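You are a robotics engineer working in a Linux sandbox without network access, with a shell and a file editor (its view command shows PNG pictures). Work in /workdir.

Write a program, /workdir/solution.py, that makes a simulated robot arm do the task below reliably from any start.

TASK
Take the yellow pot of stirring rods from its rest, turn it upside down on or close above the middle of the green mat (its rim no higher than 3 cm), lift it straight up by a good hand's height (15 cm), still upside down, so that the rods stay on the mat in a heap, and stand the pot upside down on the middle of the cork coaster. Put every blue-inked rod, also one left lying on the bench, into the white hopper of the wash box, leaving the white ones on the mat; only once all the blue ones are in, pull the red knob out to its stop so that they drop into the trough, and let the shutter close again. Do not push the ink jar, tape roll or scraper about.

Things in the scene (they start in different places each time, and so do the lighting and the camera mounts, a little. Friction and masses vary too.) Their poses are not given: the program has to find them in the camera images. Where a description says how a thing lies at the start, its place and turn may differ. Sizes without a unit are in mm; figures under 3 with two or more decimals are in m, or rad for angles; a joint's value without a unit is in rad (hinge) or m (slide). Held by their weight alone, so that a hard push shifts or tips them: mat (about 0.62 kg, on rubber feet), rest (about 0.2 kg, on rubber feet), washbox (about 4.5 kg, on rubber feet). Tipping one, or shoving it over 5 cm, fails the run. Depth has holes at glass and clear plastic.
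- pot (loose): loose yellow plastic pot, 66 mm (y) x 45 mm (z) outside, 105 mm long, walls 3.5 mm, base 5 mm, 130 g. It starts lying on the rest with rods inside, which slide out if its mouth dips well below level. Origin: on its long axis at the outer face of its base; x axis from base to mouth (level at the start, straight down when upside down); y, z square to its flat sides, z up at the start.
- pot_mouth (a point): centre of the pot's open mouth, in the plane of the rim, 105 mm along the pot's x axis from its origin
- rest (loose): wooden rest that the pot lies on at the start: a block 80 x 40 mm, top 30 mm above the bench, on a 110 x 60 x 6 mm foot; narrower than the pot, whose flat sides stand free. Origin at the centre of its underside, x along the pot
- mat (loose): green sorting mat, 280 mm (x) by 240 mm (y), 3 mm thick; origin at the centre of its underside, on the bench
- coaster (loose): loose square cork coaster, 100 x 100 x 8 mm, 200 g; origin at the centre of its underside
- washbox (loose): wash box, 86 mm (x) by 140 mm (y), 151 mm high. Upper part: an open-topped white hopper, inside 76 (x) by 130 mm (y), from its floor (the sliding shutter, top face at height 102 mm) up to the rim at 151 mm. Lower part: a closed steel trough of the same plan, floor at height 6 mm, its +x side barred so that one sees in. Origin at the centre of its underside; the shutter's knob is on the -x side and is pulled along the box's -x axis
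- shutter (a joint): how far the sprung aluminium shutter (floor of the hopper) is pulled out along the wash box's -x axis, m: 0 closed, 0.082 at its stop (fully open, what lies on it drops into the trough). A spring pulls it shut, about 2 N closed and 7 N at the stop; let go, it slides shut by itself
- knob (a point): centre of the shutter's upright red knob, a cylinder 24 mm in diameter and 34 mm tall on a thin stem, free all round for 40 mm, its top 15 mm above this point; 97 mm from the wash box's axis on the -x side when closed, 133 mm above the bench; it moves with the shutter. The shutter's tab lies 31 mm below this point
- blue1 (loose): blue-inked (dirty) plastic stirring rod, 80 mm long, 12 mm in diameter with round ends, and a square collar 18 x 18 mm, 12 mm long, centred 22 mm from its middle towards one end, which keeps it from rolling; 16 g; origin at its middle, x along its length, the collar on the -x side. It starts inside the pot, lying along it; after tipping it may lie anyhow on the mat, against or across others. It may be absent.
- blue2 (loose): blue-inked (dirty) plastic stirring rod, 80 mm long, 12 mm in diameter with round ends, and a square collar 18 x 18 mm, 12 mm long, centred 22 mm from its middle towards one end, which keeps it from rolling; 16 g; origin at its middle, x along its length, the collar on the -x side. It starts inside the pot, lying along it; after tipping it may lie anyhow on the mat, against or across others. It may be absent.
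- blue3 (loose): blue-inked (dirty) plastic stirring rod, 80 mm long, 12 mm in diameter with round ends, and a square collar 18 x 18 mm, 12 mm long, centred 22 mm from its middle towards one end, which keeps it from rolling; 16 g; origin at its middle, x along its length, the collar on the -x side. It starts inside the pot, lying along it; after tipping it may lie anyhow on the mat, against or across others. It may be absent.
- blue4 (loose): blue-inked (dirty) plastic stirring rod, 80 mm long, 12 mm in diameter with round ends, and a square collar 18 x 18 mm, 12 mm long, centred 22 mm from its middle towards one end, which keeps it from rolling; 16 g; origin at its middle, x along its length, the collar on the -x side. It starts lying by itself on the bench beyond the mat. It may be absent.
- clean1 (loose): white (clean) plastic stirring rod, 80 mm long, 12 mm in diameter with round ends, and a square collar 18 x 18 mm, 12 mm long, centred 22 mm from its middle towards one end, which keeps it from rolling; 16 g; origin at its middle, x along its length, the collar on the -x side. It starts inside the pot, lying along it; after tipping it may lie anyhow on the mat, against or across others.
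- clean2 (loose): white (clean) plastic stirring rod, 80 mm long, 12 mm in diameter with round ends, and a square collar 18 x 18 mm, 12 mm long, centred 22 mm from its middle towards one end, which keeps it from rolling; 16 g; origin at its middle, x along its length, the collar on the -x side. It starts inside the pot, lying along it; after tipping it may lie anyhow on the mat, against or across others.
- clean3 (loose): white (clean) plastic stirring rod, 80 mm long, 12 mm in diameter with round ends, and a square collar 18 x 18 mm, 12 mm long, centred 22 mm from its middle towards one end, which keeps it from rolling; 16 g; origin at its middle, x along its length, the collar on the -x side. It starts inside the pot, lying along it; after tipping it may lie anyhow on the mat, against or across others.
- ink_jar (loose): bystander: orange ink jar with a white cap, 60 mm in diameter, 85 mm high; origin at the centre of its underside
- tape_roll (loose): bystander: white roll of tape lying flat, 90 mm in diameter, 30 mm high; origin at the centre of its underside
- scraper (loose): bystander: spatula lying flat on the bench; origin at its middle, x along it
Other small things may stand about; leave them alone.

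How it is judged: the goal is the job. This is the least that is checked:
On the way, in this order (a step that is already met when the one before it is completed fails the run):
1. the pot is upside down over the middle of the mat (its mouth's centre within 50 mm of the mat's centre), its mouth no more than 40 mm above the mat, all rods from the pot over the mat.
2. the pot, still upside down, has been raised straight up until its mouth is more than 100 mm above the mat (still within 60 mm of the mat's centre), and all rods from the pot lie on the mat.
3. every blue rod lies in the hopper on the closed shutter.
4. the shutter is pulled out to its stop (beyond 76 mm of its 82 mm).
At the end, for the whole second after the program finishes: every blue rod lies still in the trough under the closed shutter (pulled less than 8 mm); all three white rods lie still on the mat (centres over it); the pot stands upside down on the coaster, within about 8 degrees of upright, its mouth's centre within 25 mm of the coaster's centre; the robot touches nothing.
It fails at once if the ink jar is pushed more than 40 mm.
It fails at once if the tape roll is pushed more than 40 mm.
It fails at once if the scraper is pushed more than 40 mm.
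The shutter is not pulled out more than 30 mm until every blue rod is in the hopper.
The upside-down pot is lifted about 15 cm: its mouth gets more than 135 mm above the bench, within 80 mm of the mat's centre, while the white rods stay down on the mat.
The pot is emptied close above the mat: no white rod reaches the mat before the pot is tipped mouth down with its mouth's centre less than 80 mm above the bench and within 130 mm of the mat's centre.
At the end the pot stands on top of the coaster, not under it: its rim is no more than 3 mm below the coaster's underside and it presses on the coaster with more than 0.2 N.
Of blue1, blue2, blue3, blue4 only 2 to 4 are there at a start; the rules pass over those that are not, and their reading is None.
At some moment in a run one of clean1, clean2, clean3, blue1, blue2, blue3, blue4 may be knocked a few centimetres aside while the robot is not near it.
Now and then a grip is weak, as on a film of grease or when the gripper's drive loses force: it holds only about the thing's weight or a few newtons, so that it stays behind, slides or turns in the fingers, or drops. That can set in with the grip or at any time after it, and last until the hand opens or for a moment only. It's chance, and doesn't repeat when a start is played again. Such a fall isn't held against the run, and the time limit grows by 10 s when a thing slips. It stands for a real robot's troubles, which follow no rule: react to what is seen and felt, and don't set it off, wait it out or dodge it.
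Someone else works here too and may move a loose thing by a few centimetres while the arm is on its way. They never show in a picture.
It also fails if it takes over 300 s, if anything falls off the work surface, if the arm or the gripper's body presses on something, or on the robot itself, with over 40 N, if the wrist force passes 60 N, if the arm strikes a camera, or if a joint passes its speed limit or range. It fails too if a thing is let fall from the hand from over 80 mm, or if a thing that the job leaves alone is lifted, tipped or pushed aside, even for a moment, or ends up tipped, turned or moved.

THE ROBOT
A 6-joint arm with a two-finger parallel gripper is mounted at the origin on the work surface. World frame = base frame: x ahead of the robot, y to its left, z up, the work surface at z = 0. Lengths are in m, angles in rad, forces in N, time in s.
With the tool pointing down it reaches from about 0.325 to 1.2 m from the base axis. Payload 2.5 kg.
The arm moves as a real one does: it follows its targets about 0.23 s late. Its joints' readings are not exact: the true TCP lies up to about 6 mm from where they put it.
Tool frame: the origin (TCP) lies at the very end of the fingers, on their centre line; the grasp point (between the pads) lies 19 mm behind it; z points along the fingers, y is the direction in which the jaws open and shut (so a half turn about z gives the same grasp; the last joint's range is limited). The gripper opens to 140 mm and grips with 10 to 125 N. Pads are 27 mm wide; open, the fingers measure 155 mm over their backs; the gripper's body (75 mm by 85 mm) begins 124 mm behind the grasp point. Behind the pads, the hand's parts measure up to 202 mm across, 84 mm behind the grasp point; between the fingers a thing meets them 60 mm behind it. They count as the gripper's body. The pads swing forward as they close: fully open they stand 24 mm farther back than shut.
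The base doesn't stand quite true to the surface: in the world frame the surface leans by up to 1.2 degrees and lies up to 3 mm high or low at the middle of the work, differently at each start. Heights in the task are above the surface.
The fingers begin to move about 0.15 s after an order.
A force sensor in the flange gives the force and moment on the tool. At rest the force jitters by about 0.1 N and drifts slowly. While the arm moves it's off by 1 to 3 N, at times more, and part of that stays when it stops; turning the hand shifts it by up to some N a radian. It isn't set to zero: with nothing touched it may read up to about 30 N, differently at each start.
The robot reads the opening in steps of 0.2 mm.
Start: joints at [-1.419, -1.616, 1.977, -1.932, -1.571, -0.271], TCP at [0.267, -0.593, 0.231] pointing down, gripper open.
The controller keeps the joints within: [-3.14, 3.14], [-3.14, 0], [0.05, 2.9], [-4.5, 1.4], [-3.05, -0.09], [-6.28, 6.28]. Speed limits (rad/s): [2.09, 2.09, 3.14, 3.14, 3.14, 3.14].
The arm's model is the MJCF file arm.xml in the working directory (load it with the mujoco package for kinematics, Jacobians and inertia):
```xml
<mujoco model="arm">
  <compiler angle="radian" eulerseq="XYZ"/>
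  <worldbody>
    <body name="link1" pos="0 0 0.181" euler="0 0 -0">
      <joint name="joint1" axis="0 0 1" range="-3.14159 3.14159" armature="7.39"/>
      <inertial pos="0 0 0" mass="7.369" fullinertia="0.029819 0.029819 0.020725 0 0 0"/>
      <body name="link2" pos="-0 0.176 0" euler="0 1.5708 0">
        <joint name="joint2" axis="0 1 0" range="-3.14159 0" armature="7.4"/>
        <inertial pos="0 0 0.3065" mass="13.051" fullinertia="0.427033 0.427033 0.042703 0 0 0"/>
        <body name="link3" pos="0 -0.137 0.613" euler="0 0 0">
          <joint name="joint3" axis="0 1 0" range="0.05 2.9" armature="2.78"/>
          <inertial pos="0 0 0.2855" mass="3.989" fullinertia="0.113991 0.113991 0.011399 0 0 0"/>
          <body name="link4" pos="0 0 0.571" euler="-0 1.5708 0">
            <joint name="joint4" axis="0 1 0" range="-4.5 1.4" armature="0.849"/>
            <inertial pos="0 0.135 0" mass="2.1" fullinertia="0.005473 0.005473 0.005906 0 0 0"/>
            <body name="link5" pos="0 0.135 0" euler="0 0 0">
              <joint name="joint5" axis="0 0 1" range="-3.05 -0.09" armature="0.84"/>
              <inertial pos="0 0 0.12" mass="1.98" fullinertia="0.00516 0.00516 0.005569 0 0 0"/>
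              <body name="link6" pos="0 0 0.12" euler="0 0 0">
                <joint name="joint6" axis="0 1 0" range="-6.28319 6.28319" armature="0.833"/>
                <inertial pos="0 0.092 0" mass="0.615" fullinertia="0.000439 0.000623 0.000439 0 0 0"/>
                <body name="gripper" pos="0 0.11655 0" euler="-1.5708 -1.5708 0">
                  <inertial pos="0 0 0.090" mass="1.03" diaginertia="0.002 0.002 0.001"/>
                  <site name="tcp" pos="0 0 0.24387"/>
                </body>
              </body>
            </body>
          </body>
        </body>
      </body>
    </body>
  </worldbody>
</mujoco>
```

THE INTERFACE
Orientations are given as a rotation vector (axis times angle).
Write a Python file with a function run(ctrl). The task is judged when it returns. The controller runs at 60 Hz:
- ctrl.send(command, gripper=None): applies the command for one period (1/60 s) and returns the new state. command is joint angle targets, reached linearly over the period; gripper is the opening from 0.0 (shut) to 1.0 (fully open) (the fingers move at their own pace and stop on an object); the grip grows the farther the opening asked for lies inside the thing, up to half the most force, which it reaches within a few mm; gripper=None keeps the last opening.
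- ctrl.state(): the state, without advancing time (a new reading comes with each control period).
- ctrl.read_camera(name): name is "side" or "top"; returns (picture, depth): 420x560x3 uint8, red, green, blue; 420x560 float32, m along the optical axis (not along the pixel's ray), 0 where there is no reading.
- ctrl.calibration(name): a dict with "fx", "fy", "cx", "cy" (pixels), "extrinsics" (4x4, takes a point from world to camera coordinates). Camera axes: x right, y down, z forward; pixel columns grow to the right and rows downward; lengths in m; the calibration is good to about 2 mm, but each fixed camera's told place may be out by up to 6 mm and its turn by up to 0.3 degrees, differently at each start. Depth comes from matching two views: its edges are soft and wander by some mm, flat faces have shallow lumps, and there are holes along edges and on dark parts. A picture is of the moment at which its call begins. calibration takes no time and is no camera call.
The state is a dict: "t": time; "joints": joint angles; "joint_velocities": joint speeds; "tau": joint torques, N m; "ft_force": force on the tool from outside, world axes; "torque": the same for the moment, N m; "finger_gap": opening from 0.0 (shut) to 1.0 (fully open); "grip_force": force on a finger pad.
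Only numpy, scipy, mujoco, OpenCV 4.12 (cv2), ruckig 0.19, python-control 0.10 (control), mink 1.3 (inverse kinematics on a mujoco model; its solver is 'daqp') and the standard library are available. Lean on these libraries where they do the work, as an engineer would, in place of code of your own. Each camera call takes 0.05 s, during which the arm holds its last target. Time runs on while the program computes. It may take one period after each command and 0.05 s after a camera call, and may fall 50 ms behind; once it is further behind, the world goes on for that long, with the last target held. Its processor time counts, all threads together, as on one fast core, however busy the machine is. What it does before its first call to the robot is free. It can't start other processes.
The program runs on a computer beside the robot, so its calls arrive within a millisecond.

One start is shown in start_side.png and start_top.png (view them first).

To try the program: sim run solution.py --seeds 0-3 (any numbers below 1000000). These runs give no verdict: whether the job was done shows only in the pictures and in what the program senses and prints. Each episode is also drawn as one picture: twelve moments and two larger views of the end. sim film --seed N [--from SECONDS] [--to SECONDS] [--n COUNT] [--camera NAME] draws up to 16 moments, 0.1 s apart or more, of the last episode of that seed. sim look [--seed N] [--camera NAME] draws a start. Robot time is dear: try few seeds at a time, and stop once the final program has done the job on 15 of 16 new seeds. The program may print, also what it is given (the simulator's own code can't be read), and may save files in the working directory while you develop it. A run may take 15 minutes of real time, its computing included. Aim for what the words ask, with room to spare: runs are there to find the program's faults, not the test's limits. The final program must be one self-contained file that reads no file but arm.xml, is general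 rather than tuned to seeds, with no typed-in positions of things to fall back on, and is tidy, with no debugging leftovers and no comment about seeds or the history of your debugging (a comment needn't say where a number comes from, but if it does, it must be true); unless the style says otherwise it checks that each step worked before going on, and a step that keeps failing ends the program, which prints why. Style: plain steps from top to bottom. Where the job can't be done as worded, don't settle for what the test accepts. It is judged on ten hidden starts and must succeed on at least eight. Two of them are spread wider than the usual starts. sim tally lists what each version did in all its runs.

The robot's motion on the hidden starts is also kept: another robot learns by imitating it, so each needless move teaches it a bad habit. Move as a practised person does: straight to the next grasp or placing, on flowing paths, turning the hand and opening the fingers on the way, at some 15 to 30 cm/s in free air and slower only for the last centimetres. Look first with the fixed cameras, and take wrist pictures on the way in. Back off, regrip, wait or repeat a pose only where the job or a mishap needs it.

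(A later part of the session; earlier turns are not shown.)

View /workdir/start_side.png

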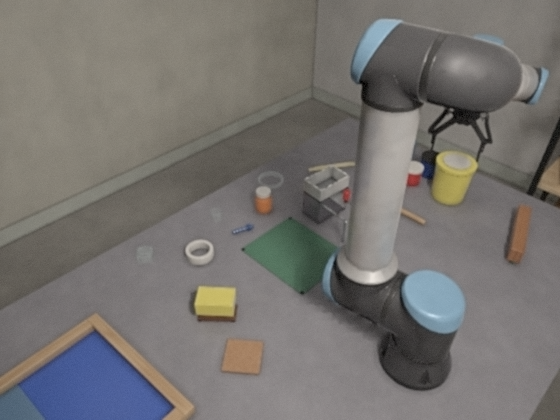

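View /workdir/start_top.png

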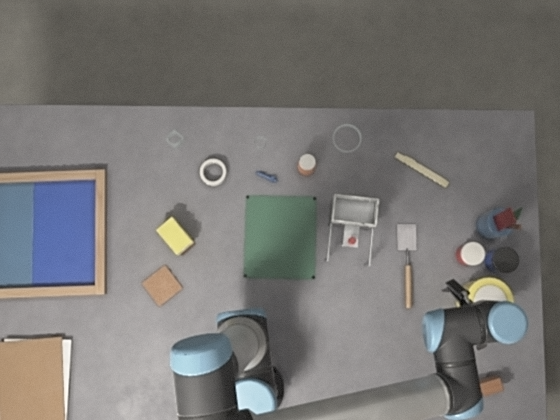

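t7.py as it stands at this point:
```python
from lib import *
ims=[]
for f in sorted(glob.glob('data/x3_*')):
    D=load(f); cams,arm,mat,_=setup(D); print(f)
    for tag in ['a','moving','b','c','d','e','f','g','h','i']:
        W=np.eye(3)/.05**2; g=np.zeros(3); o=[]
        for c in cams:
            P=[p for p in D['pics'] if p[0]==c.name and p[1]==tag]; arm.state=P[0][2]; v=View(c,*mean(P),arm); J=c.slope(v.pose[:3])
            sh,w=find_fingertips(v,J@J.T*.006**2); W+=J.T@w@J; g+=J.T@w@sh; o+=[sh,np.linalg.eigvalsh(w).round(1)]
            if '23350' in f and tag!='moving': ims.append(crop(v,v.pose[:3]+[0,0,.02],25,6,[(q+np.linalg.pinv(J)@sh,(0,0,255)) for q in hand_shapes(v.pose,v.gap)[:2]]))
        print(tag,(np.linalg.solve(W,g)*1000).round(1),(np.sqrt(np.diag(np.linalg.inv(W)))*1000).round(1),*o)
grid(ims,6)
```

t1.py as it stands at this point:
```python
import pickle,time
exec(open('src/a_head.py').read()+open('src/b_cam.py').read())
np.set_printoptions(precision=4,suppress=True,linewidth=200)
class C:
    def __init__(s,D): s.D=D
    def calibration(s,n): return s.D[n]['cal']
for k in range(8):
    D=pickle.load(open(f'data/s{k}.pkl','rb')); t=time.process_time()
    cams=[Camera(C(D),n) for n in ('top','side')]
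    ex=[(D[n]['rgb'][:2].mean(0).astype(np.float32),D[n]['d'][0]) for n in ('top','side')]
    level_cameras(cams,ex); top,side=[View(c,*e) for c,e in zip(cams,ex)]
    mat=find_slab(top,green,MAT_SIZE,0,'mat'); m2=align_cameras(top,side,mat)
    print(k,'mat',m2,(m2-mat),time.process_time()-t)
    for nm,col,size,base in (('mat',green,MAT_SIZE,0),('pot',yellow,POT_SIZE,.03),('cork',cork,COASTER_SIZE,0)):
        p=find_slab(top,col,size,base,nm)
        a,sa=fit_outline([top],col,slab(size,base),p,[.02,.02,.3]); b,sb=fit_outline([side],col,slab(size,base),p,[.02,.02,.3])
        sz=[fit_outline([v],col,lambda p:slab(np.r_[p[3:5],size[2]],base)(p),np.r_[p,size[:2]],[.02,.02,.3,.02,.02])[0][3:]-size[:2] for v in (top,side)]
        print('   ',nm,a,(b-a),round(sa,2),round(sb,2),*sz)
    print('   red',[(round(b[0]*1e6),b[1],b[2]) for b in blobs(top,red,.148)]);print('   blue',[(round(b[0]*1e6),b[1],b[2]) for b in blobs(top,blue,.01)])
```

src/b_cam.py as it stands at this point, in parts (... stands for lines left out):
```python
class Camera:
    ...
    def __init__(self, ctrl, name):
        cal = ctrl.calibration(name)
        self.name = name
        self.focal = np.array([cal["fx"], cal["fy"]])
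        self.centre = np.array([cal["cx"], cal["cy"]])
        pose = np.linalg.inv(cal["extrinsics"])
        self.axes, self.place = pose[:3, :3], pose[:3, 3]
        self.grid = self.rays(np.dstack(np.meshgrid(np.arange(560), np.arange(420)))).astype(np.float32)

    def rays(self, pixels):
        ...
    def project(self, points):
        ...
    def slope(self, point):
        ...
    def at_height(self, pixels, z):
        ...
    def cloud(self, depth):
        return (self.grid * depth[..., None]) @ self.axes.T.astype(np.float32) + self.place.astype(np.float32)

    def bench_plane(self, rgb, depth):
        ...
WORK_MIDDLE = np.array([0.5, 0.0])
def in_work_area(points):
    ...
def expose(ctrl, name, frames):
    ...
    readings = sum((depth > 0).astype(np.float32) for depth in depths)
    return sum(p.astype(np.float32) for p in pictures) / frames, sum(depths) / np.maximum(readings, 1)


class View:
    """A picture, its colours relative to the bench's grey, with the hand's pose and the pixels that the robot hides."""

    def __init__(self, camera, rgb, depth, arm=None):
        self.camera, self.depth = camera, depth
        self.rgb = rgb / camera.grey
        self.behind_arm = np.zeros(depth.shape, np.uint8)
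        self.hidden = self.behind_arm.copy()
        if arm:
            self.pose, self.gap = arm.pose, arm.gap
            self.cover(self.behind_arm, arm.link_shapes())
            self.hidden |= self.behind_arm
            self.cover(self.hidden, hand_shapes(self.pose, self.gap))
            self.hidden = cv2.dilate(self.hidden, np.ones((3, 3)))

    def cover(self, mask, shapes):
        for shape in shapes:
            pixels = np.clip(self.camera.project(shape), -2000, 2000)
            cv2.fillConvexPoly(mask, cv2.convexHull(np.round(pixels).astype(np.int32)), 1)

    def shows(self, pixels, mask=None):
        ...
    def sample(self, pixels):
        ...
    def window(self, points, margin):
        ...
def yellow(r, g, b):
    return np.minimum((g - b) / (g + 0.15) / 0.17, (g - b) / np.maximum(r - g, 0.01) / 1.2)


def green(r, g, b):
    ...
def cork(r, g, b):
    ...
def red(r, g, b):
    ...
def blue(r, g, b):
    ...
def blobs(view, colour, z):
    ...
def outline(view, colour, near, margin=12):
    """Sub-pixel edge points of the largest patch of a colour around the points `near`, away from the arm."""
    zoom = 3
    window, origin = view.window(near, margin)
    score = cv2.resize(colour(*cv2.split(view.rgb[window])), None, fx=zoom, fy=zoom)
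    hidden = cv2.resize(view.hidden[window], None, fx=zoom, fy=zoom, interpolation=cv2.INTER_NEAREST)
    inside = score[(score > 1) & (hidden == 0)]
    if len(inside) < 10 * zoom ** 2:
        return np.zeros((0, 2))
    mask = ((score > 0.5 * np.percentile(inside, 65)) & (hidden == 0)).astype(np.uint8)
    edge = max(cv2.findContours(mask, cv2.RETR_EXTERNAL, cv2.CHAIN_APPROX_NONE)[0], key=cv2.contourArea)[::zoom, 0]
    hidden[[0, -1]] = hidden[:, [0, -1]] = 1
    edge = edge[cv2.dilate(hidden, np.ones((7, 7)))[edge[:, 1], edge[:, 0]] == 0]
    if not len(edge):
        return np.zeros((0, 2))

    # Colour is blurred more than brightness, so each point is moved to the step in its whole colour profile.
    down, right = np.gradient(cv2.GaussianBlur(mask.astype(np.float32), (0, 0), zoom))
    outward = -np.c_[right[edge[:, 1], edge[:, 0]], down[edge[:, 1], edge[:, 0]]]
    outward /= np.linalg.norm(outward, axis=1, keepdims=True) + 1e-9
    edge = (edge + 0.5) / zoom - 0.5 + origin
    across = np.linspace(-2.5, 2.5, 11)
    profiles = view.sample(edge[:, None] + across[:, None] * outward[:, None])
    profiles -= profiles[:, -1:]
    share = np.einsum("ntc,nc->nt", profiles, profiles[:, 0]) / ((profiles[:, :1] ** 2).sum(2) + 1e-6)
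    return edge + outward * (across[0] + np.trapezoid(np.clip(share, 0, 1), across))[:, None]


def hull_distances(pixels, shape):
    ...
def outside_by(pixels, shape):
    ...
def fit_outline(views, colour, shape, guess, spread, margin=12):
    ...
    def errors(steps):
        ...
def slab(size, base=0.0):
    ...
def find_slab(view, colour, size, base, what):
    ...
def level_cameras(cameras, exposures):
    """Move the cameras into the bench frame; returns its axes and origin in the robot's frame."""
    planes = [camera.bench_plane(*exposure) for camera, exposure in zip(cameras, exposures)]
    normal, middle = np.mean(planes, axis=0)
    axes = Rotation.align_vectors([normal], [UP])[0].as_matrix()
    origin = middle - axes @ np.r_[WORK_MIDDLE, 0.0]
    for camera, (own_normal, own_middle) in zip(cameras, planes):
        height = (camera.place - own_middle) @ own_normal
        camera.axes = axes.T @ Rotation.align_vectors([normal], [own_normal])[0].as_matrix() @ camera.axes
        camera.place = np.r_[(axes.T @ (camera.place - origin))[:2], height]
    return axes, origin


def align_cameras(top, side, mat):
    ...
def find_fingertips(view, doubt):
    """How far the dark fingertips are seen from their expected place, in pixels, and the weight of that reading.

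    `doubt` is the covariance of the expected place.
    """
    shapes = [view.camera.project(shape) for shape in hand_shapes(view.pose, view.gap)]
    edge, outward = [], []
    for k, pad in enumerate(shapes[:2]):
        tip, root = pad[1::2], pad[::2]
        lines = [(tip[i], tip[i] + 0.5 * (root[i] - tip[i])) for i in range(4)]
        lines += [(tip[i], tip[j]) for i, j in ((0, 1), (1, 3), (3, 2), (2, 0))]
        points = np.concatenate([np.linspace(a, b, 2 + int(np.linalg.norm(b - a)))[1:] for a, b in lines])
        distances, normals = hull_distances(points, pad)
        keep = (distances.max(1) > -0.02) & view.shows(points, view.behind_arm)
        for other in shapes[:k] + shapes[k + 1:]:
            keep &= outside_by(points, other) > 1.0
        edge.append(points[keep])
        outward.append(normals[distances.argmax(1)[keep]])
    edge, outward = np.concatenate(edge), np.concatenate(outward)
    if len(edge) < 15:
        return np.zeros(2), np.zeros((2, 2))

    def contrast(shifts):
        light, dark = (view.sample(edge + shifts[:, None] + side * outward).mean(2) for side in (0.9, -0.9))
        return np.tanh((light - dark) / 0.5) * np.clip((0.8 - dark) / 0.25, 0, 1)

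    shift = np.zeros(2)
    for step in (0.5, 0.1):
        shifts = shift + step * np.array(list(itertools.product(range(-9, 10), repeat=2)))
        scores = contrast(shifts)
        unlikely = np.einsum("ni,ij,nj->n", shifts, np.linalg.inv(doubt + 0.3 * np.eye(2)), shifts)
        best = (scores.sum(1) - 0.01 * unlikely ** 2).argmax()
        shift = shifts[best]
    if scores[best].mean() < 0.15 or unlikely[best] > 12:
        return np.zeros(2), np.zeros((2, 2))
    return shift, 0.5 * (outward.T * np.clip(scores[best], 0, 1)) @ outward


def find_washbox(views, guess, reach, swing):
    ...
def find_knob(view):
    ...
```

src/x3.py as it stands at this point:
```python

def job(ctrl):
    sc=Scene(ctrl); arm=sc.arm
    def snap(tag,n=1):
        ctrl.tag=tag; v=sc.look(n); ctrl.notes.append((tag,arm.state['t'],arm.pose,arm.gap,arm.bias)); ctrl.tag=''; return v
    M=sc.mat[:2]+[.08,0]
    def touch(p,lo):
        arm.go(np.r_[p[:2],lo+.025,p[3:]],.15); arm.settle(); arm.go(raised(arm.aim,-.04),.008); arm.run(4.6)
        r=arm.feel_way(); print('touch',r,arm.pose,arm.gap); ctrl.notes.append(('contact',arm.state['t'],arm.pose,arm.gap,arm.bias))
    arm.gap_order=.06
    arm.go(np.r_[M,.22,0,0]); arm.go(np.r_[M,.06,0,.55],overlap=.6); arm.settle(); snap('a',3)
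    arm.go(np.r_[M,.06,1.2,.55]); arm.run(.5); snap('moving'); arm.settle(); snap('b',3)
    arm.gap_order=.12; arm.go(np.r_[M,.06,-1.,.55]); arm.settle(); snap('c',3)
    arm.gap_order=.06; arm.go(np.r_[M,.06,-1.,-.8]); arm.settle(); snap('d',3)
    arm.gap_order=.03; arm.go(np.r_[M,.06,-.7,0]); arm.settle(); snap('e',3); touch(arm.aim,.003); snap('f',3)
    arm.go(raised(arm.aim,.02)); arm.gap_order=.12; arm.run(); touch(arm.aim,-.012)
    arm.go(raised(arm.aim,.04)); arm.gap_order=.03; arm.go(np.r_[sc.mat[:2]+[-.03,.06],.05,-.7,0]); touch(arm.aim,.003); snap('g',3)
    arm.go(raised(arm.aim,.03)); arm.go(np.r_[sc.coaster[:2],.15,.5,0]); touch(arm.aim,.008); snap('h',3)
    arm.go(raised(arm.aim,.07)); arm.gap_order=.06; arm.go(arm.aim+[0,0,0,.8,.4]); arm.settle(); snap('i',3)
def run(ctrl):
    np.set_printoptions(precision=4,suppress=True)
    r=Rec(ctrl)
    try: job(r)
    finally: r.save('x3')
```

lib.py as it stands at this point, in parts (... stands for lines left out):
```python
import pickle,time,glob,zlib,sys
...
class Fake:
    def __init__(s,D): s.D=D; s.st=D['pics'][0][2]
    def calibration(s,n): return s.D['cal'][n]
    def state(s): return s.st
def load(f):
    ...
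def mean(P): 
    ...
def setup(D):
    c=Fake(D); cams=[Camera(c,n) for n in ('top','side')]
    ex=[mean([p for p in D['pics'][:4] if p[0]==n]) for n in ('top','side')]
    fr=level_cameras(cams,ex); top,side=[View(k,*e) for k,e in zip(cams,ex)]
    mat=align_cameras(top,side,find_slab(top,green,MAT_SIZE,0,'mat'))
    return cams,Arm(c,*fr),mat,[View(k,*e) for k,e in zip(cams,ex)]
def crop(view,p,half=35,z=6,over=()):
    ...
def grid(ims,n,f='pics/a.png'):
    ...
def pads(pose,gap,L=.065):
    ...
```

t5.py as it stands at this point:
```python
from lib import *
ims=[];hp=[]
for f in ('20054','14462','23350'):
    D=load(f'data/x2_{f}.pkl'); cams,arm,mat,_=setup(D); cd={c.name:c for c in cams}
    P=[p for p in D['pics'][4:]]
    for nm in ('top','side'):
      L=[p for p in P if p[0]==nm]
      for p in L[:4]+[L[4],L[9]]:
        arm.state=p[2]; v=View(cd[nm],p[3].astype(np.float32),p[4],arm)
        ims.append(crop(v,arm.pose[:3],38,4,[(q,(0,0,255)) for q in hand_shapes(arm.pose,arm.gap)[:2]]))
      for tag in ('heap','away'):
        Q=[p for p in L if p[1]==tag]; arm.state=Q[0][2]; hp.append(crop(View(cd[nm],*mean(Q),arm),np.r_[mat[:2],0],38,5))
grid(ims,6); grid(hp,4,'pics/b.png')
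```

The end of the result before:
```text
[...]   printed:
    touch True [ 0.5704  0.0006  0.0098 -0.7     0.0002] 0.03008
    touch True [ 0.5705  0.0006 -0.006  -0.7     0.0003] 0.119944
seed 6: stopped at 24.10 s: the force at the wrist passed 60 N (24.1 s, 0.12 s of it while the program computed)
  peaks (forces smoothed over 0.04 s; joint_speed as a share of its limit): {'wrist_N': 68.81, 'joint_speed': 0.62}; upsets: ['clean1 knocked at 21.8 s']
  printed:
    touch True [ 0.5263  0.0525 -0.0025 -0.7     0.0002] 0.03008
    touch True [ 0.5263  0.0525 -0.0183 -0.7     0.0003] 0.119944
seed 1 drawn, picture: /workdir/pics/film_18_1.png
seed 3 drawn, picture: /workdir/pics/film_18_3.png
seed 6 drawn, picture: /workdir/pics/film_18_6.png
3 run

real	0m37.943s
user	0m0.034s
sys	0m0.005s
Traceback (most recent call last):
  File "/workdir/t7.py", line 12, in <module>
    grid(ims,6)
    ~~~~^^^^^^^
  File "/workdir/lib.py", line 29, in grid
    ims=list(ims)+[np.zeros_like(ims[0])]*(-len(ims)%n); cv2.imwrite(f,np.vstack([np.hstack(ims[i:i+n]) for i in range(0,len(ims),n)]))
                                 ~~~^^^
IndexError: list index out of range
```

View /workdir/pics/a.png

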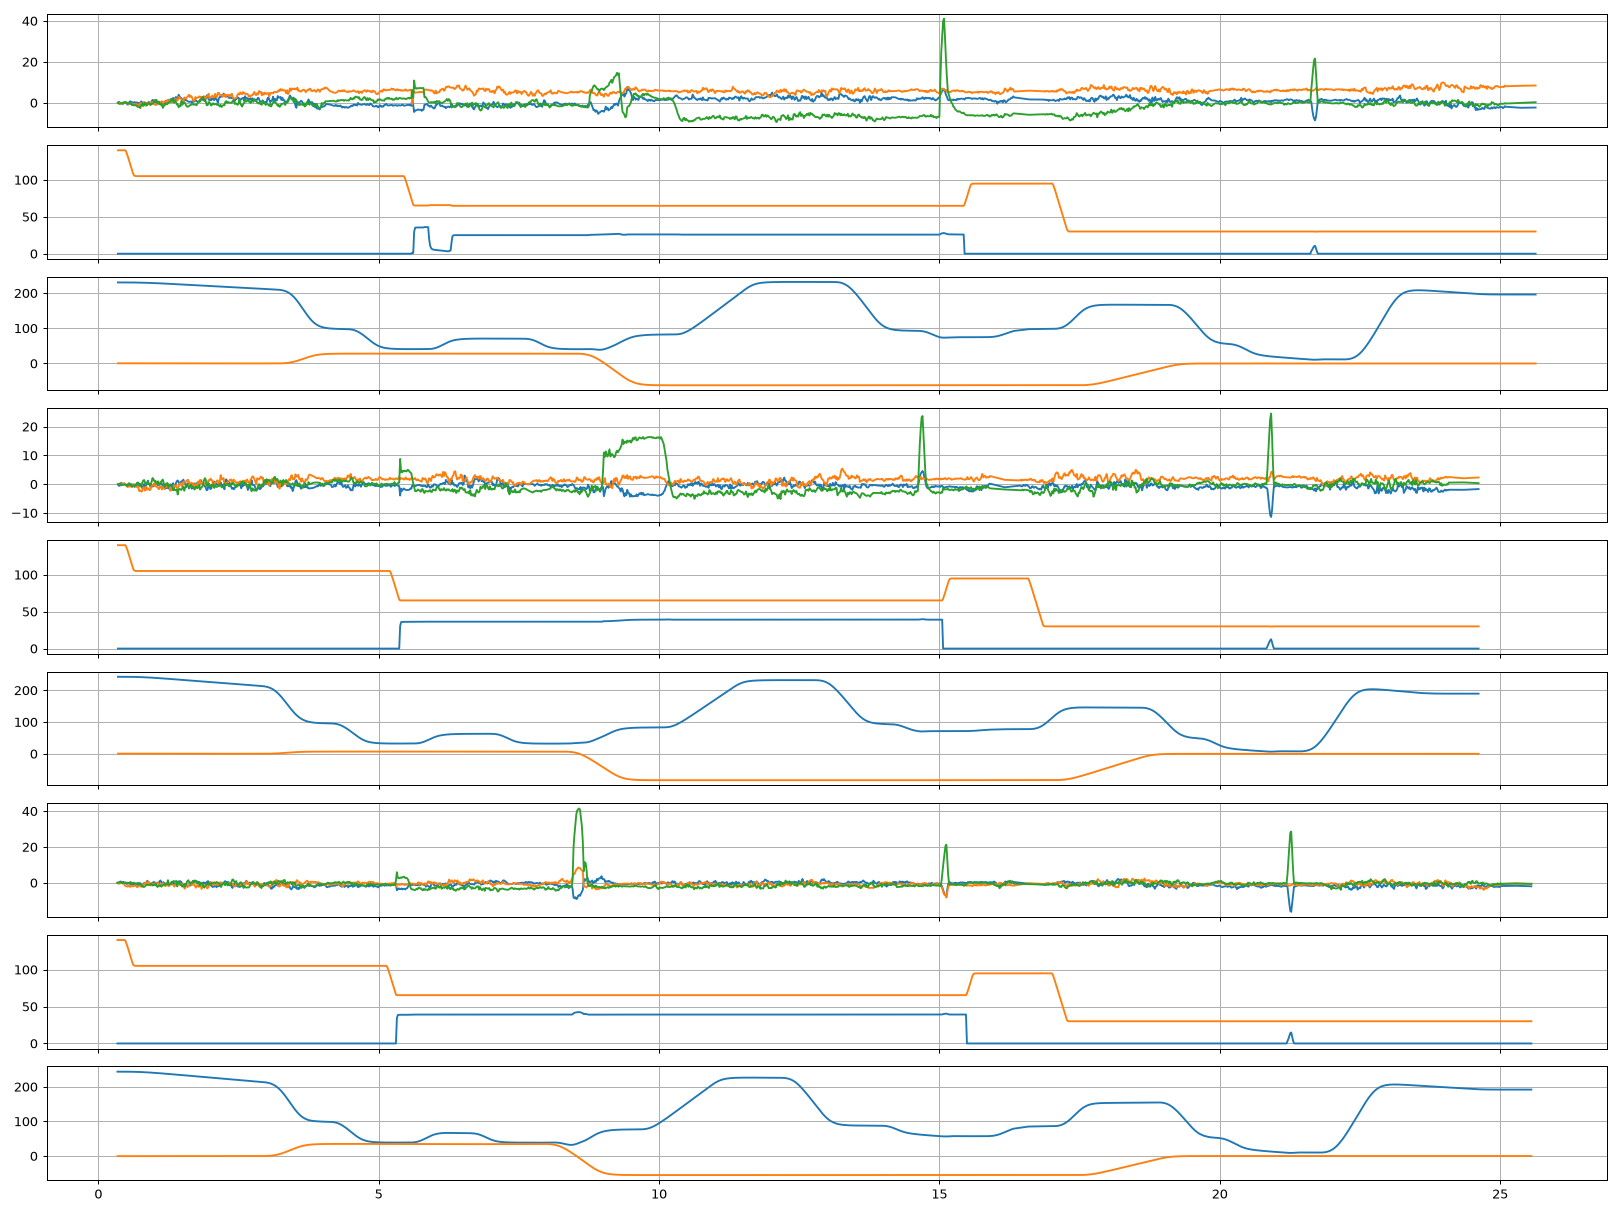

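```bash
cd /workdir; python - <<'E'
s=open('src/b_cam.py').read()
s=s.replace('''    """Move the cameras into the bench frame; returns its axes and origin in the robot's frame."""''','''    """Move the cameras into the bench frame; returns its axes and origin in the robot's frame.

    Depth shows well how the bench leans but has an error of scale, so it has little say in the bench's height.
    """''')
s=s.replace("origin = middle - axes @","origin = middle * [1, 1, 0.2] - axes @")
s=s.replace('''        height = (camera.place - own_middle) @ own_normal
''','''        height = (camera.place - own_middle * [1, 1, 0.2]) @ own_normal
        camera.depth_scale = float(height / ((camera.place - own_middle) @ own_normal))
''').replace("        self.grid = self.rays","        self.depth_scale = 1.0\n        self.grid = self.rays").replace("return (self.grid * depth[..., None]) @","return (self.grid * (self.depth_scale * depth[..., None])) @")
s=s.replace("        return (self.grid * (self.depth_scale * depth[..., None])) @ self.axes.T.astype(np.float32) + self.place.astype(np.float32)","        local = self.grid * (self.depth_scale * depth[..., None])\n        return local @ self.axes.T.astype(np.float32) + self.place.astype(np.float32)")
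open('src/b_cam.py','w').write(s)
s=open('src/x3.py').read()
s=s.replace("    arm.go(raised(arm.aim,.02)); arm.gap_order=.12; arm.run(); touch(arm.aim,-.012)\n","").replace("ctrl.tag=''; return v","ctrl.tag=''; return v")
open('src/x3.py','w').write(s)
E
cat src/[a-g]_*.py src/rec.py src/x3.py > exp.py; time sim run exp.py --seeds 1,3,6; python t7.py
```

View /workdir/pics/a.png

```text
seed 1: ran (33.86 s, 0.17 s of it while the program computed)
  peaks (forces smoothed over 0.04 s; joint_speed as a share of its limit): {'wrist_N': 22.69, 'joint_speed': 0.57}
  printed:
    touch True [ 0.66   -0.072   0.0094 -0.7     0.0002] 0.03008
    touch True [ 0.5501 -0.012   0.0086 -0.7     0.0003] 0.03008
    touch True [0.3683 0.363  0.0122 0.5    0.0002] 0.03008
    saved x3 20054
seed 3: ran (34.96 s, 0.21 s of it while the program computed)
  peaks (forces smoothed over 0.04 s; joint_speed as a share of its limit): {'wrist_N': 28.29, 'joint_speed': 0.6}; upsets: ['mat was moved 25 mm at 2.3 s']
  printed:
    touch True [ 0.5697  0.0006  0.0046 -0.7     0.0002] 0.03008
    touch True [ 0.4597  0.0606  0.0044 -0.7     0.0002] 0.03008
    touch True [0.5088 0.3978 0.0108 0.5    0.0002] 0.03008
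    saved x3 23350
seed 6: ran (33.65 s, 0.22 s of it while the program computed)
  peaks (forces smoothed over 0.04 s; joint_speed as a share of its limit): {'wrist_N': 25.32, 'joint_speed': 0.62}; upsets: ['clean1 knocked at 21.8 s']
  printed:
    touch True [ 0.5295  0.0499  0.0079 -0.7     0.0002] 0.03008
    touch True [ 0.4195  0.1099  0.008  -0.7     0.0002] 0.03008
    touch True [0.6572 0.2295 0.0132 0.5    0.0002] 0.03008
    saved x3 12693
seed 1 drawn, picture: /workdir/pics/film_21_1.png
seed 3 drawn, picture: /workdir/pics/film_21_3.png
seed 6 drawn, picture: /workdir/pics/film_21_6.png
3 run
data/x3_12693.pkl
a [-1.3  1.6  0. ] [ 5.9  4.4 49.6] [-0.5  0.4] [0.9 3. ] [0. 0.] [0. 0.]
moving [-2.5  0.4 -0.2] [1.8 1.6 2.8] [-0.3  0.5] [0.5 2.8] [0.5 0.5] [3.7 6.5]
b [ 1.4 -0.4 -0.9] [1.7 1.8 2.9] [ 0.  -0.5] [1.1 2.8] [-0.2 -0.1] [3.5 9.8]
c [-1.   1.6  0. ] [ 5.2  5.1 49.6] [-0.5  0.3] [0.9 6.2] [0. 0.] [0. 0.]
d [ 3.1  1.7 -1.5] [2.5 2.5 4.4] [-0.3 -0.8] [0.9 6.2] [-1.3  0.1] [2.6 5.8]
e [-0.6 -0.3 -0.2] [25.1 24.9 35.5] [0. 0.] [0. 0.] [0.2 0.1] [ 1.2 10.1]
f [-1.2  0.8 -1.3] [24.4 24.3 36.4] [0. 0.] [0. 0.] [0.1 0.6] [1.5 7.2]
g [-1.1 -0.1 -0.6] [22.  23.6 38.4] [0. 0.] [0. 0.] [0.3 0.3] [0.8 7.3]
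h [-0.8  1.2 -1.2] [28.8 18.5 36.5] [0. 0.] [0. 0.] [-0.1  0.6] [3.4 6.3]
i [-1.1 -0.6 -0.6] [29.8 19.2 35.3] [0. 0.] [0. 0.] [0.4 0.2] [ 5.  12.4]
data/x3_20054.pkl
a [-10.2   9.1  -1.9] [ 9.8  1.6 49.1] [-2.7  3.2] [1.1 4.1] [0. 0.] [0. 0.]
moving [-6.9  7.  -4.1] [2.2 1.9 3.7] [-1.7  2.8] [0.8 2.6] [0.  2.8] [2.  5.9]
b [-6.3  8.1 -2.9] [1.8 1.9 3.2] [-2.2  2.2] [1.5 4.1] [-0.3  2.6] [2.8 7.6]
c [-9.5 10.4 -1.8] [ 9.5  2.7 49.1] [-3.1  3. ] [1.3 5.8] [0. 0.] [0. 0.]
d [ 15.8  -8.4 -14.2] [4.2 4.1 8.4] [ 3.2 -3.2] [0.4 6.9] [-2.6 -0.9] [0.5 6.6]
e [-3.8  4.  -6.6] [27.  27.1 32.4] [0. 0.] [0. 0.] [0.1 2.5] [1.3 7.9]
f [-4.   4.2 -6.6] [26.5 26.5 33.3] [0. 0.] [0. 0.] [0.1 2.5] [1.1 8.2]
g [-4.2  5.  -6.6] [24.5 26.1 35.1] [0. 0.] [0. 0.] [0.  2.8] [1.4 8.2]
h [-4.2  3.4 -3.6] [22.2 16.9 41.5] [0. 0.] [0. 0.] [0.3 2.5] [4.2 8.6]
i [-4.6  3.2 -4. ] [23.2 17.7 40.6] [0. 0.] [0. 0.] [0.5 2.7] [3.8 9.4]
data/x3_23350.pkl
a [-5.4 -0.6  3.7] [2.8 1.6 4. ] [0.1 1.5] [0.7 3.9] [ 1.3 -0.2] [1.5 2.2]
moving [-4.1 -2.6  2.5] [1.8 1.6 2.8] [0.5 0.8] [0.7 3.1] [ 1.5 -0.4] [4.  8.1]
b [-1.7 -2.5  3.3] [1.4 1.7 2.5] [0.7 0.4] [1.3 4.6] [ 0.9 -0.9] [ 4.3 10.9]
c [-3.3 -0.1 -0.4] [ 6.5  3.3 49.6] [0. 1.] [1.5 7.3] [0. 0.] [0. 0.]
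d [-0.4 -2.7  2.2] [2.3 2.3 4.9] [0.7 0. ] [ 1.2 10.7] [ 0.8 -0.8] [1.3 7.3]
e [-0.8 -3.5  2.1] [26.2 26.2 33.8] [0. 0.] [0. 0.] [ 0.9 -0.9] [0.8 9.6]
f [-2.3 -3.4  0.9] [25.6 25.6 34.7] [0. 0.] [0. 0.] [ 1.2 -0.4] [1.8 6.3]
g [-2.8 -2.9  0.2] [23.3 25.  36.6] [0. 0.] [0. 0.] [ 1.3 -0.1] [1.6 6.8]
h [-2.  -3.3 -0.1] [27.  14.9 39.4] [0. 0.] [0. 0.] [ 1.4 -0.3] [3.8 7.6]
i [-3.1 -4.9 -0.3] [28.1 15.5 38.4] [0. 0.] [0. 0.] [ 2.2 -0.4] [ 5.4 11.4]

real	0m55.217s
user	0m0.011s
sys	0m0.020s
```

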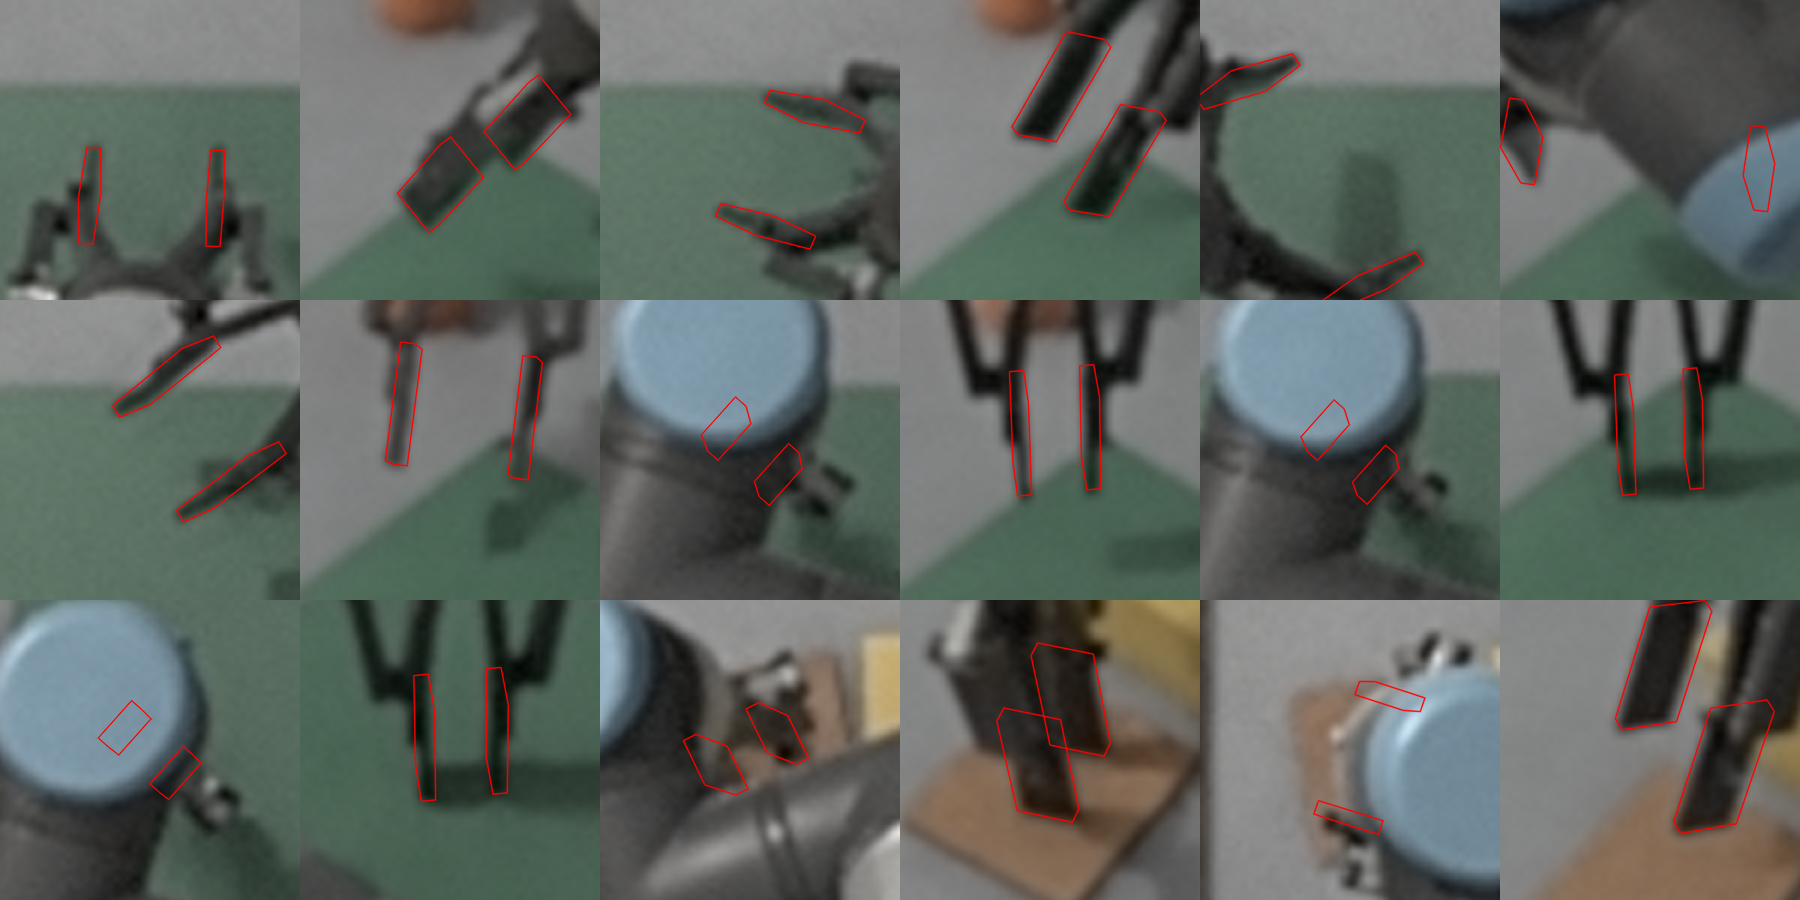

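```bash
cd /workdir; cat > t8.py <<'E'
import lib; from lib import *
from scipy.optimize import minimize
Z={'12693':-.0046,'20054':-.0056,'23350':-.0012}; VV={}
for k in Z:
    D=load(f'data/x3_{k}.pkl'); cams,arm,mat,_=setup(D); VV[k]=[]
    for tag in ['a','moving','b','c','d','e','f','g']:
        for c in cams:
            P=[p for p in D['pics'] if p[0]==c.name and p[1]==tag]; arm.state=P[0][2]; VV[k].append((tag,View(c,*mean(P),arm)))
hb=lib.hand_boxes
def setpad(w,t0,t1,l):
    def f(gap):
        B=hb(gap); h=gap/2; B[:2,0,0]=-w/2; B[:2,1,0]=w/2; B[0,:,1]=h+t0,h+t1; B[1,:,1]=-h-t1,-h-t0; B[:2,1,2]+=l; return B
    lib.hand_boxes=f
B0={'12693':[0,1],'20054':[-6,7],'23350':[-3,-2]}
def ev(verbose=False):
    tot=0;res=[];zs=[]
    for k in Z:
        M=[]
        for tag,v in VV[k]:
            p0=v.pose.copy(); v.pose=p0+np.r_[np.array(B0[k])/1000,Z[k],0,0]; J=v.camera.slope(v.pose[:3]); sh,w=find_fingertips(v,J@J.T*.003**2); v.pose=p0; tot+=np.trace(w); M.append((J,sh,w))
        W=sum(J.T@w@J for J,s,w in M); g=sum(J.T@w@s for J,s,w in M); b=np.linalg.solve(W,g); zs.append(b[2]*1000)
        res.append(sum((s-J@b)@w@(s-J@b) for J,s,w in M)/sum(np.trace(w) for J,s,w in M))
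        if verbose: print(k,b*1000,[ (s-J@b).round(1) for J,s,w in M if w.any()])
    return round(tot),np.sqrt(res).round(2),np.round(zs,1)
for w in (.027,.024,.021):
  for t0,t1 in ((0,.0075),(-.001,.0085),(.001,.0075)):
    for l in (0,-.002,-.004):
        setpad(w,t0,t1,l); print(w,t0,t1,l,*ev())
E
python t8.py
```

```text
0.027 0 0.0075 0 261 [0.5  0.3  0.32] [4.7 3.7 4. ]
0.027 0 0.0075 -0.002 260 [0.46 0.76 0.28] [2.7 2.  2.8]
0.027 0 0.0075 -0.004 245 [0.51 0.78 0.28] [0.7 0.5 0.4]
0.027 -0.001 0.0085 0 243 [0.63 0.27 0.36] [5.1 4.2 3.7]
0.027 -0.001 0.0085 -0.002 233 [0.59 0.28 0.32] [3.4 3.2 1.9]
0.027 -0.001 0.0085 -0.004 229 [0.62 0.85 0.31] [ 1.5  1.4 -0.1]
0.027 0.001 0.0075 0 261 [0.51 0.32 0.32] [4.5 3.3 4.2]
0.027 0.001 0.0075 -0.002 248 [0.47 0.32 0.28] [2.6 1.7 2.3]
0.027 0.001 0.0075 -0.004 244 [0.49 0.76 0.29] [0.6 0.6 0.3]
0.024 0 0.0075 0 259 [0.47 0.25 0.27] [4.4 3.1 3.7]
0.024 0 0.0075 -0.002 249 [0.49 0.28 0.28] [2.6 1.5 1.6]
0.024 0 0.0075 -0.004 240 [0.53 0.79 0.29] [0.7 0.5 0.1]
0.024 -0.001 0.0085 0 254 [0.6  0.8  0.35] [4.6 3.9 3.9]
0.024 -0.001 0.0085 -0.002 234 [0.56 0.26 0.32] [2.8 2.8 2.3]
0.024 -0.001 0.0085 -0.004 226 [0.62 0.9  0.38] [1.  1.  0.8]
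0.024 0.001 0.0075 0 260 [0.48 0.27 0.29] [4.1 2.7 3.8]
0.024 0.001 0.0075 -0.002 246 [0.47 0.29 0.32] [2.6 1.3 1.4]
0.024 0.001 0.0075 -0.004 233 [0.53 0.78 0.3 ] [0.5 0.9 0.5]
0.021 0 0.0075 0 248 [0.5  0.29 0.3 ] [4.5 2.5 3.3]
0.021 0 0.0075 -0.002 235 [0.53 0.34 0.34] [1.9 0.3 1.5]
0.021 0 0.0075 -0.004 229 [0.6  0.8  0.39] [ 0.3  0.1 -0. ]
0.021 -0.001 0.0085 0 232 [0.57 0.33 0.37] [4.6 3.1 3.9]
0.021 -0.001 0.0085 -0.002 220 [0.61 0.39 0.38] [2.1 1.7 2.1]
0.021 -0.001 0.0085 -0.004 217 [0.66 0.9  0.47] [ 0.7 -0.4  0.1]
0.021 0.001 0.0075 0 241 [0.5  0.32 0.33] [4.  2.1 2.9]
0.021 0.001 0.0075 -0.002 228 [0.54 0.34 0.36] [1.6 0.7 1.7]
0.021 0.001 0.0075 -0.004 215 [0.58 0.79 0.41] [-0.4  0.9 -0.4]
```

```bash
cd /workdir; cat > t9.py <<'E'
from lib import *
def dot(v,p):
    c=v.camera.project(p)
    for i in range(3):
        g=np.dstack(np.meshgrid(np.arange(-2.5,2.6,.5),np.arange(-2.5,2.6,.5))); L=v.sample(c+g).mean(2)
        w=np.clip(L.min()+.5*(np.percentile(L,50)-L.min())-L,0,None); c=c+(g*w[...,None]).sum((0,1))/w.sum()
    return v.camera.at_height(c,.003)
A=[]
for k in range(8):
    S=pickle.load(open(f'data/s{k}.pkl','rb')); D=dict(cal={n:S[n]['cal'] for n in ('top','side')},pics=[(n,'',S['s'],S[n]['rgb'][i],S[n]['d'][i]) for n in ('top','side') for i in (0,1)])
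    cams,arm,mat,V=setup(D); V=[View(v.camera,v.rgb*v.camera.grey,v.depth,arm) for v in V]; R=turn(nearest_angle(mat[2],0)); o=[]
    for sx,sy in ((1,1),(1,-1),(-1,1),(-1,-1)):
        p=np.r_[mat[:2],.003]+R@[.134*sx,.114*sy,0]
        if V[1].shows(cams[1].project(p)): a,b=dot(V[0],p),dot(V[1],p); o.append(np.r_[(a-p)[:2]*[sx,sy],(b-a)[:2]]*1000)
    pot=find_slab(V[0],yellow,POT_SIZE,.03,''); b,_=fit_outline(V[1:],yellow,slab(POT_SIZE,.03),pot,[.02,.02,.3])
    print(k,*np.round(o,1),'pot',((b-pot)*1000).round(1)[:2]); A+=o
print(np.mean(A,0),np.std(A,0))
E
python t9.py
```

```text
0 [-0.4  0.6 -1.2 -1.9] [-0.8 -0.3 -1.4  1.7] [-1.2  0.3  1.1 -1.9] [-1.   0.6  1.   1.2] pot [-1.2 -3.6]
1 [-1.1  0.4  0.5 -1.1] [-0.7 -0.1 -0.4 -0.9] [-0.2  0.2  2.1 -1. ] [-1.   0.4  0.7  0.3] pot [ 1.6 -2.1]
2 [-0.8  0.9 -1.3 -0.2] [-0.3 -0.6 -2.3  0.2] [-0.8  0.4 -0.5 -1.6] pot [-0.5 -2.6]
3 [ 0.1 -0.6 -0.6 -0.2] [-0.4  0.1 -1.6  1.4] [-1.1  0.   0.6 -0.4] pot [-0.8 -2.2]
4 [-0.3 -0.3 -1.6 -0. ] [-1.  -2.8 -0.5 -2.1] [-1.4 -0.3 -0.2 -1.4] pot [-2.5 -2.4]
5 [-0.9  0.3  0.6 -0.6] [-1.1 -0.4  0.8 -0.2] [-1.1  0.3  0.4 -1.7] pot [ 1. -2.]
6 [-0.9  0.3  0.4 -1.1] [-0.9 -0.4 -0.3 -0.8] [-0.5  0.1 -0.2  0.2] pot [ 2.6 -1.8]
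7 [-0.4  0.5  0.3 -0.8] [-0.5 -0.2  0.4  0.5] [-1.3  0.  -0.   0. ] pot [-0.2 -0.8]
[-0.7653 -0.0152 -0.1281 -0.4897] [0.3642 0.6742 0.9873 1.0062]
```

```bash
cd /workdir; python - <<'E'
s=open('src/b_cam.py').read()
s=s.replace("    return np.minimum((g - b) / (g + 0.15) / 0.17, (g - b) / np.maximum(r - g, 0.01) / 1.2)","    return (g - b - np.abs(r - g)) / (g + 0.15) / 0.09")
s=s.replace('''    shapes = [view.camera.project(shape) for shape in hand_shapes(view.pose, view.gap)]
''','''    seen_as = along_fingers(view.pose, -0.003)  # the fingers look this much shorter than they feel
    shapes = [view.camera.project(shape) for shape in hand_shapes(seen_as, view.gap)]
''')
s=s.replace("def __init__(self, camera, rgb, depth, arm=None):","def __init__(self, camera, rgb, depth, arm, holding=False):")
a=s.index("        self.hidden = self.behind_arm.copy()"); b=s.index("    def cover(")
s=s[:a]+'''        self.pose, self.gap = arm.pose, arm.gap
        self.cover(self.behind_arm, arm.link_shapes())
        shapes = hand_shapes(self.pose, self.gap)
        if holding:  # the far finger hides nothing of the thing held
            far = int((camera.place - self.pose[:3]) @ hand_axes(self.pose)[:, 1] > 0)
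            del shapes[far:6:2]
        self.hidden = self.behind_arm.copy()
        self.cover(self.hidden, shapes)

'''+s[b:]
s=s.replace("np.ones((7, 7)))[edge","np.ones((9, 9)))[edge")
open('src/b_cam.py','w').write(s)
s=open('lib.py').read()
s=s.replace("fr=level_cameras(cams,ex); top,side=[View(k,*e) for","fr=level_cameras(cams,ex); arm=Arm(c,*fr); top,side=[View(k,*e,arm) for").replace("return cams,Arm(c,*fr),mat,[View(k,*e) for","return cams,arm,mat,[View(k,*e,arm) for")
open('lib.py','w').write(s)
E
cat > t10.py <<'E'
from lib import *
ims=[]
for f,tilt,b in (('20054',28,[-6,7,-5.6]),('14462',7,[8,6,-3]),('23350',35,[-3,-2,-1.2])):
    D=load(f'data/x2_{f}.pkl'); cams,arm,mat,V0=setup(D); arm.bias=np.r_[b,0,0]/1000
    print(find_slab(V0[0],yellow,POT_SIZE,.03,''))
    for k in (1,2,3):
        V=[]
        for c in cams:
            p=[p for p in D['pics'][4:] if p[0]==c.name][k]; arm.state=p[2]; V.append(View(c,p[3].astype(np.float32),p[4],arm,True))
        off,tl=pot_grasp(np.zeros(5),np.radians(tilt),.066)[1]; h=V[1].pose; e=np.r_[h[:3]+turn(h[3],h[4]-tl)@off,h[3],h[4]-tl]
        def sh(p): return pot_shape(np.r_[e[:3]+turn(*e[3:])@p[:3],e[3],e[4]+p[3]],POT_SIZE)
        t=time.process_time(); p,seen=fit_outline(V,yellow,sh,np.zeros(4),[.006,.0015,.006,.15],22); print(f,k,p,round(seen,2),time.process_time()-t)
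        for v in V:
            ed=outline(v,yellow,sh(p),22); im=crop(v,e[:3],30,5,[(sh(p),(0,0,255)),(sh(0*p),(255,0,0))]); o=np.round(v.camera.project(e[:3]))-30
            for q in ed: cv2.circle(im,tuple(np.round((q-o+.5)*5-.5).astype(int).tolist()),1,(255,255,255),-1)
            ims.append(im)
grid(ims,6)
E
python t10.py
```

View /workdir/pics/a.png

```text
[0.5032 0.3003 0.7879]
20054 1 [ 0.0013  0.0033 -0.0158  0.0095] 0.64 0.008139187000000048
20054 2 [ 0.0068  0.0002 -0.0148  0.5793] 0.42 0.009568355999999945
20054 3 [ 0.0006 -0.0003 -0.0194  0.3533] 0.38 0.0103858859999999
[0.5397 0.2082 0.2483]
14462 1 [-0.0012  0.0037  0.0165  0.0688] 0.25 0.010209556000000175
14462 2 [0.0048 0.0006 0.0011 0.7983] 0.13 0.008910526999999835
14462 3 [-0.0036  0.      0.0059  0.4342] 0.31 0.008044367000000108
[0.5218 0.2205 0.2708]
23350 1 [-0.0056  0.0017  0.005   0.0674] 0.28 0.008252185999999995
23350 2 [-0.005   0.0037  0.0056  0.0373] 0.68 0.010315556000000115
23350 3 [-0.0075  0.0002  0.0064  0.0215] 0.62 0.008885266000000058
```

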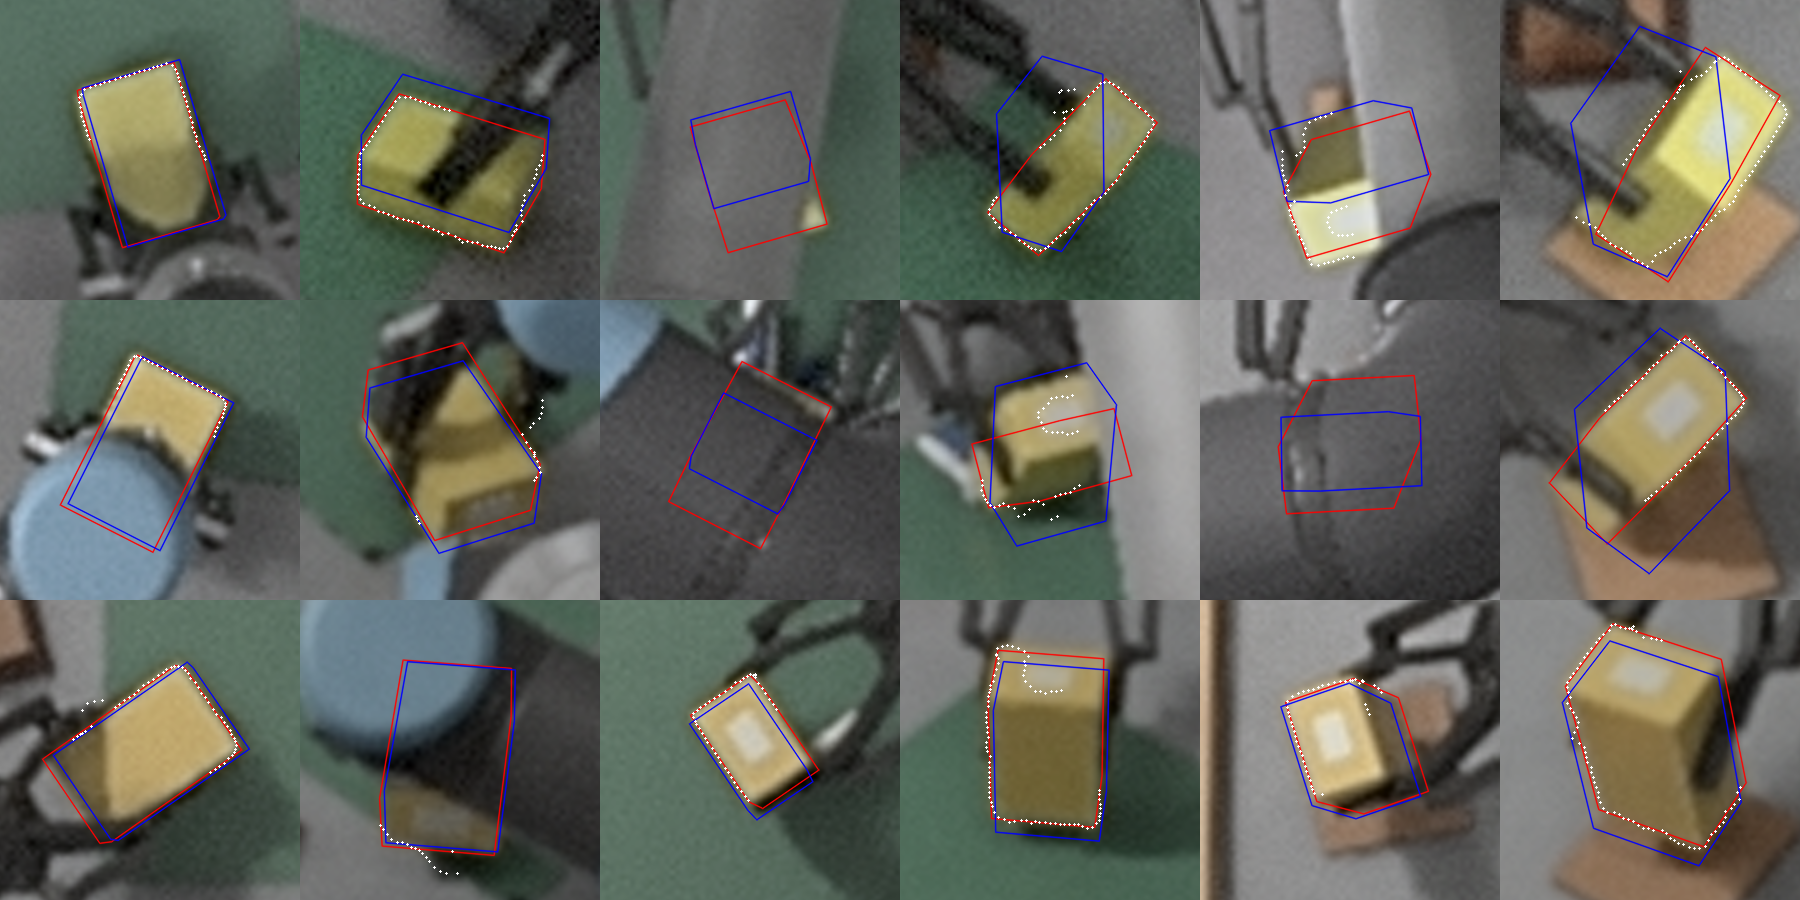

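View /workdir/pics/part_2_3.png

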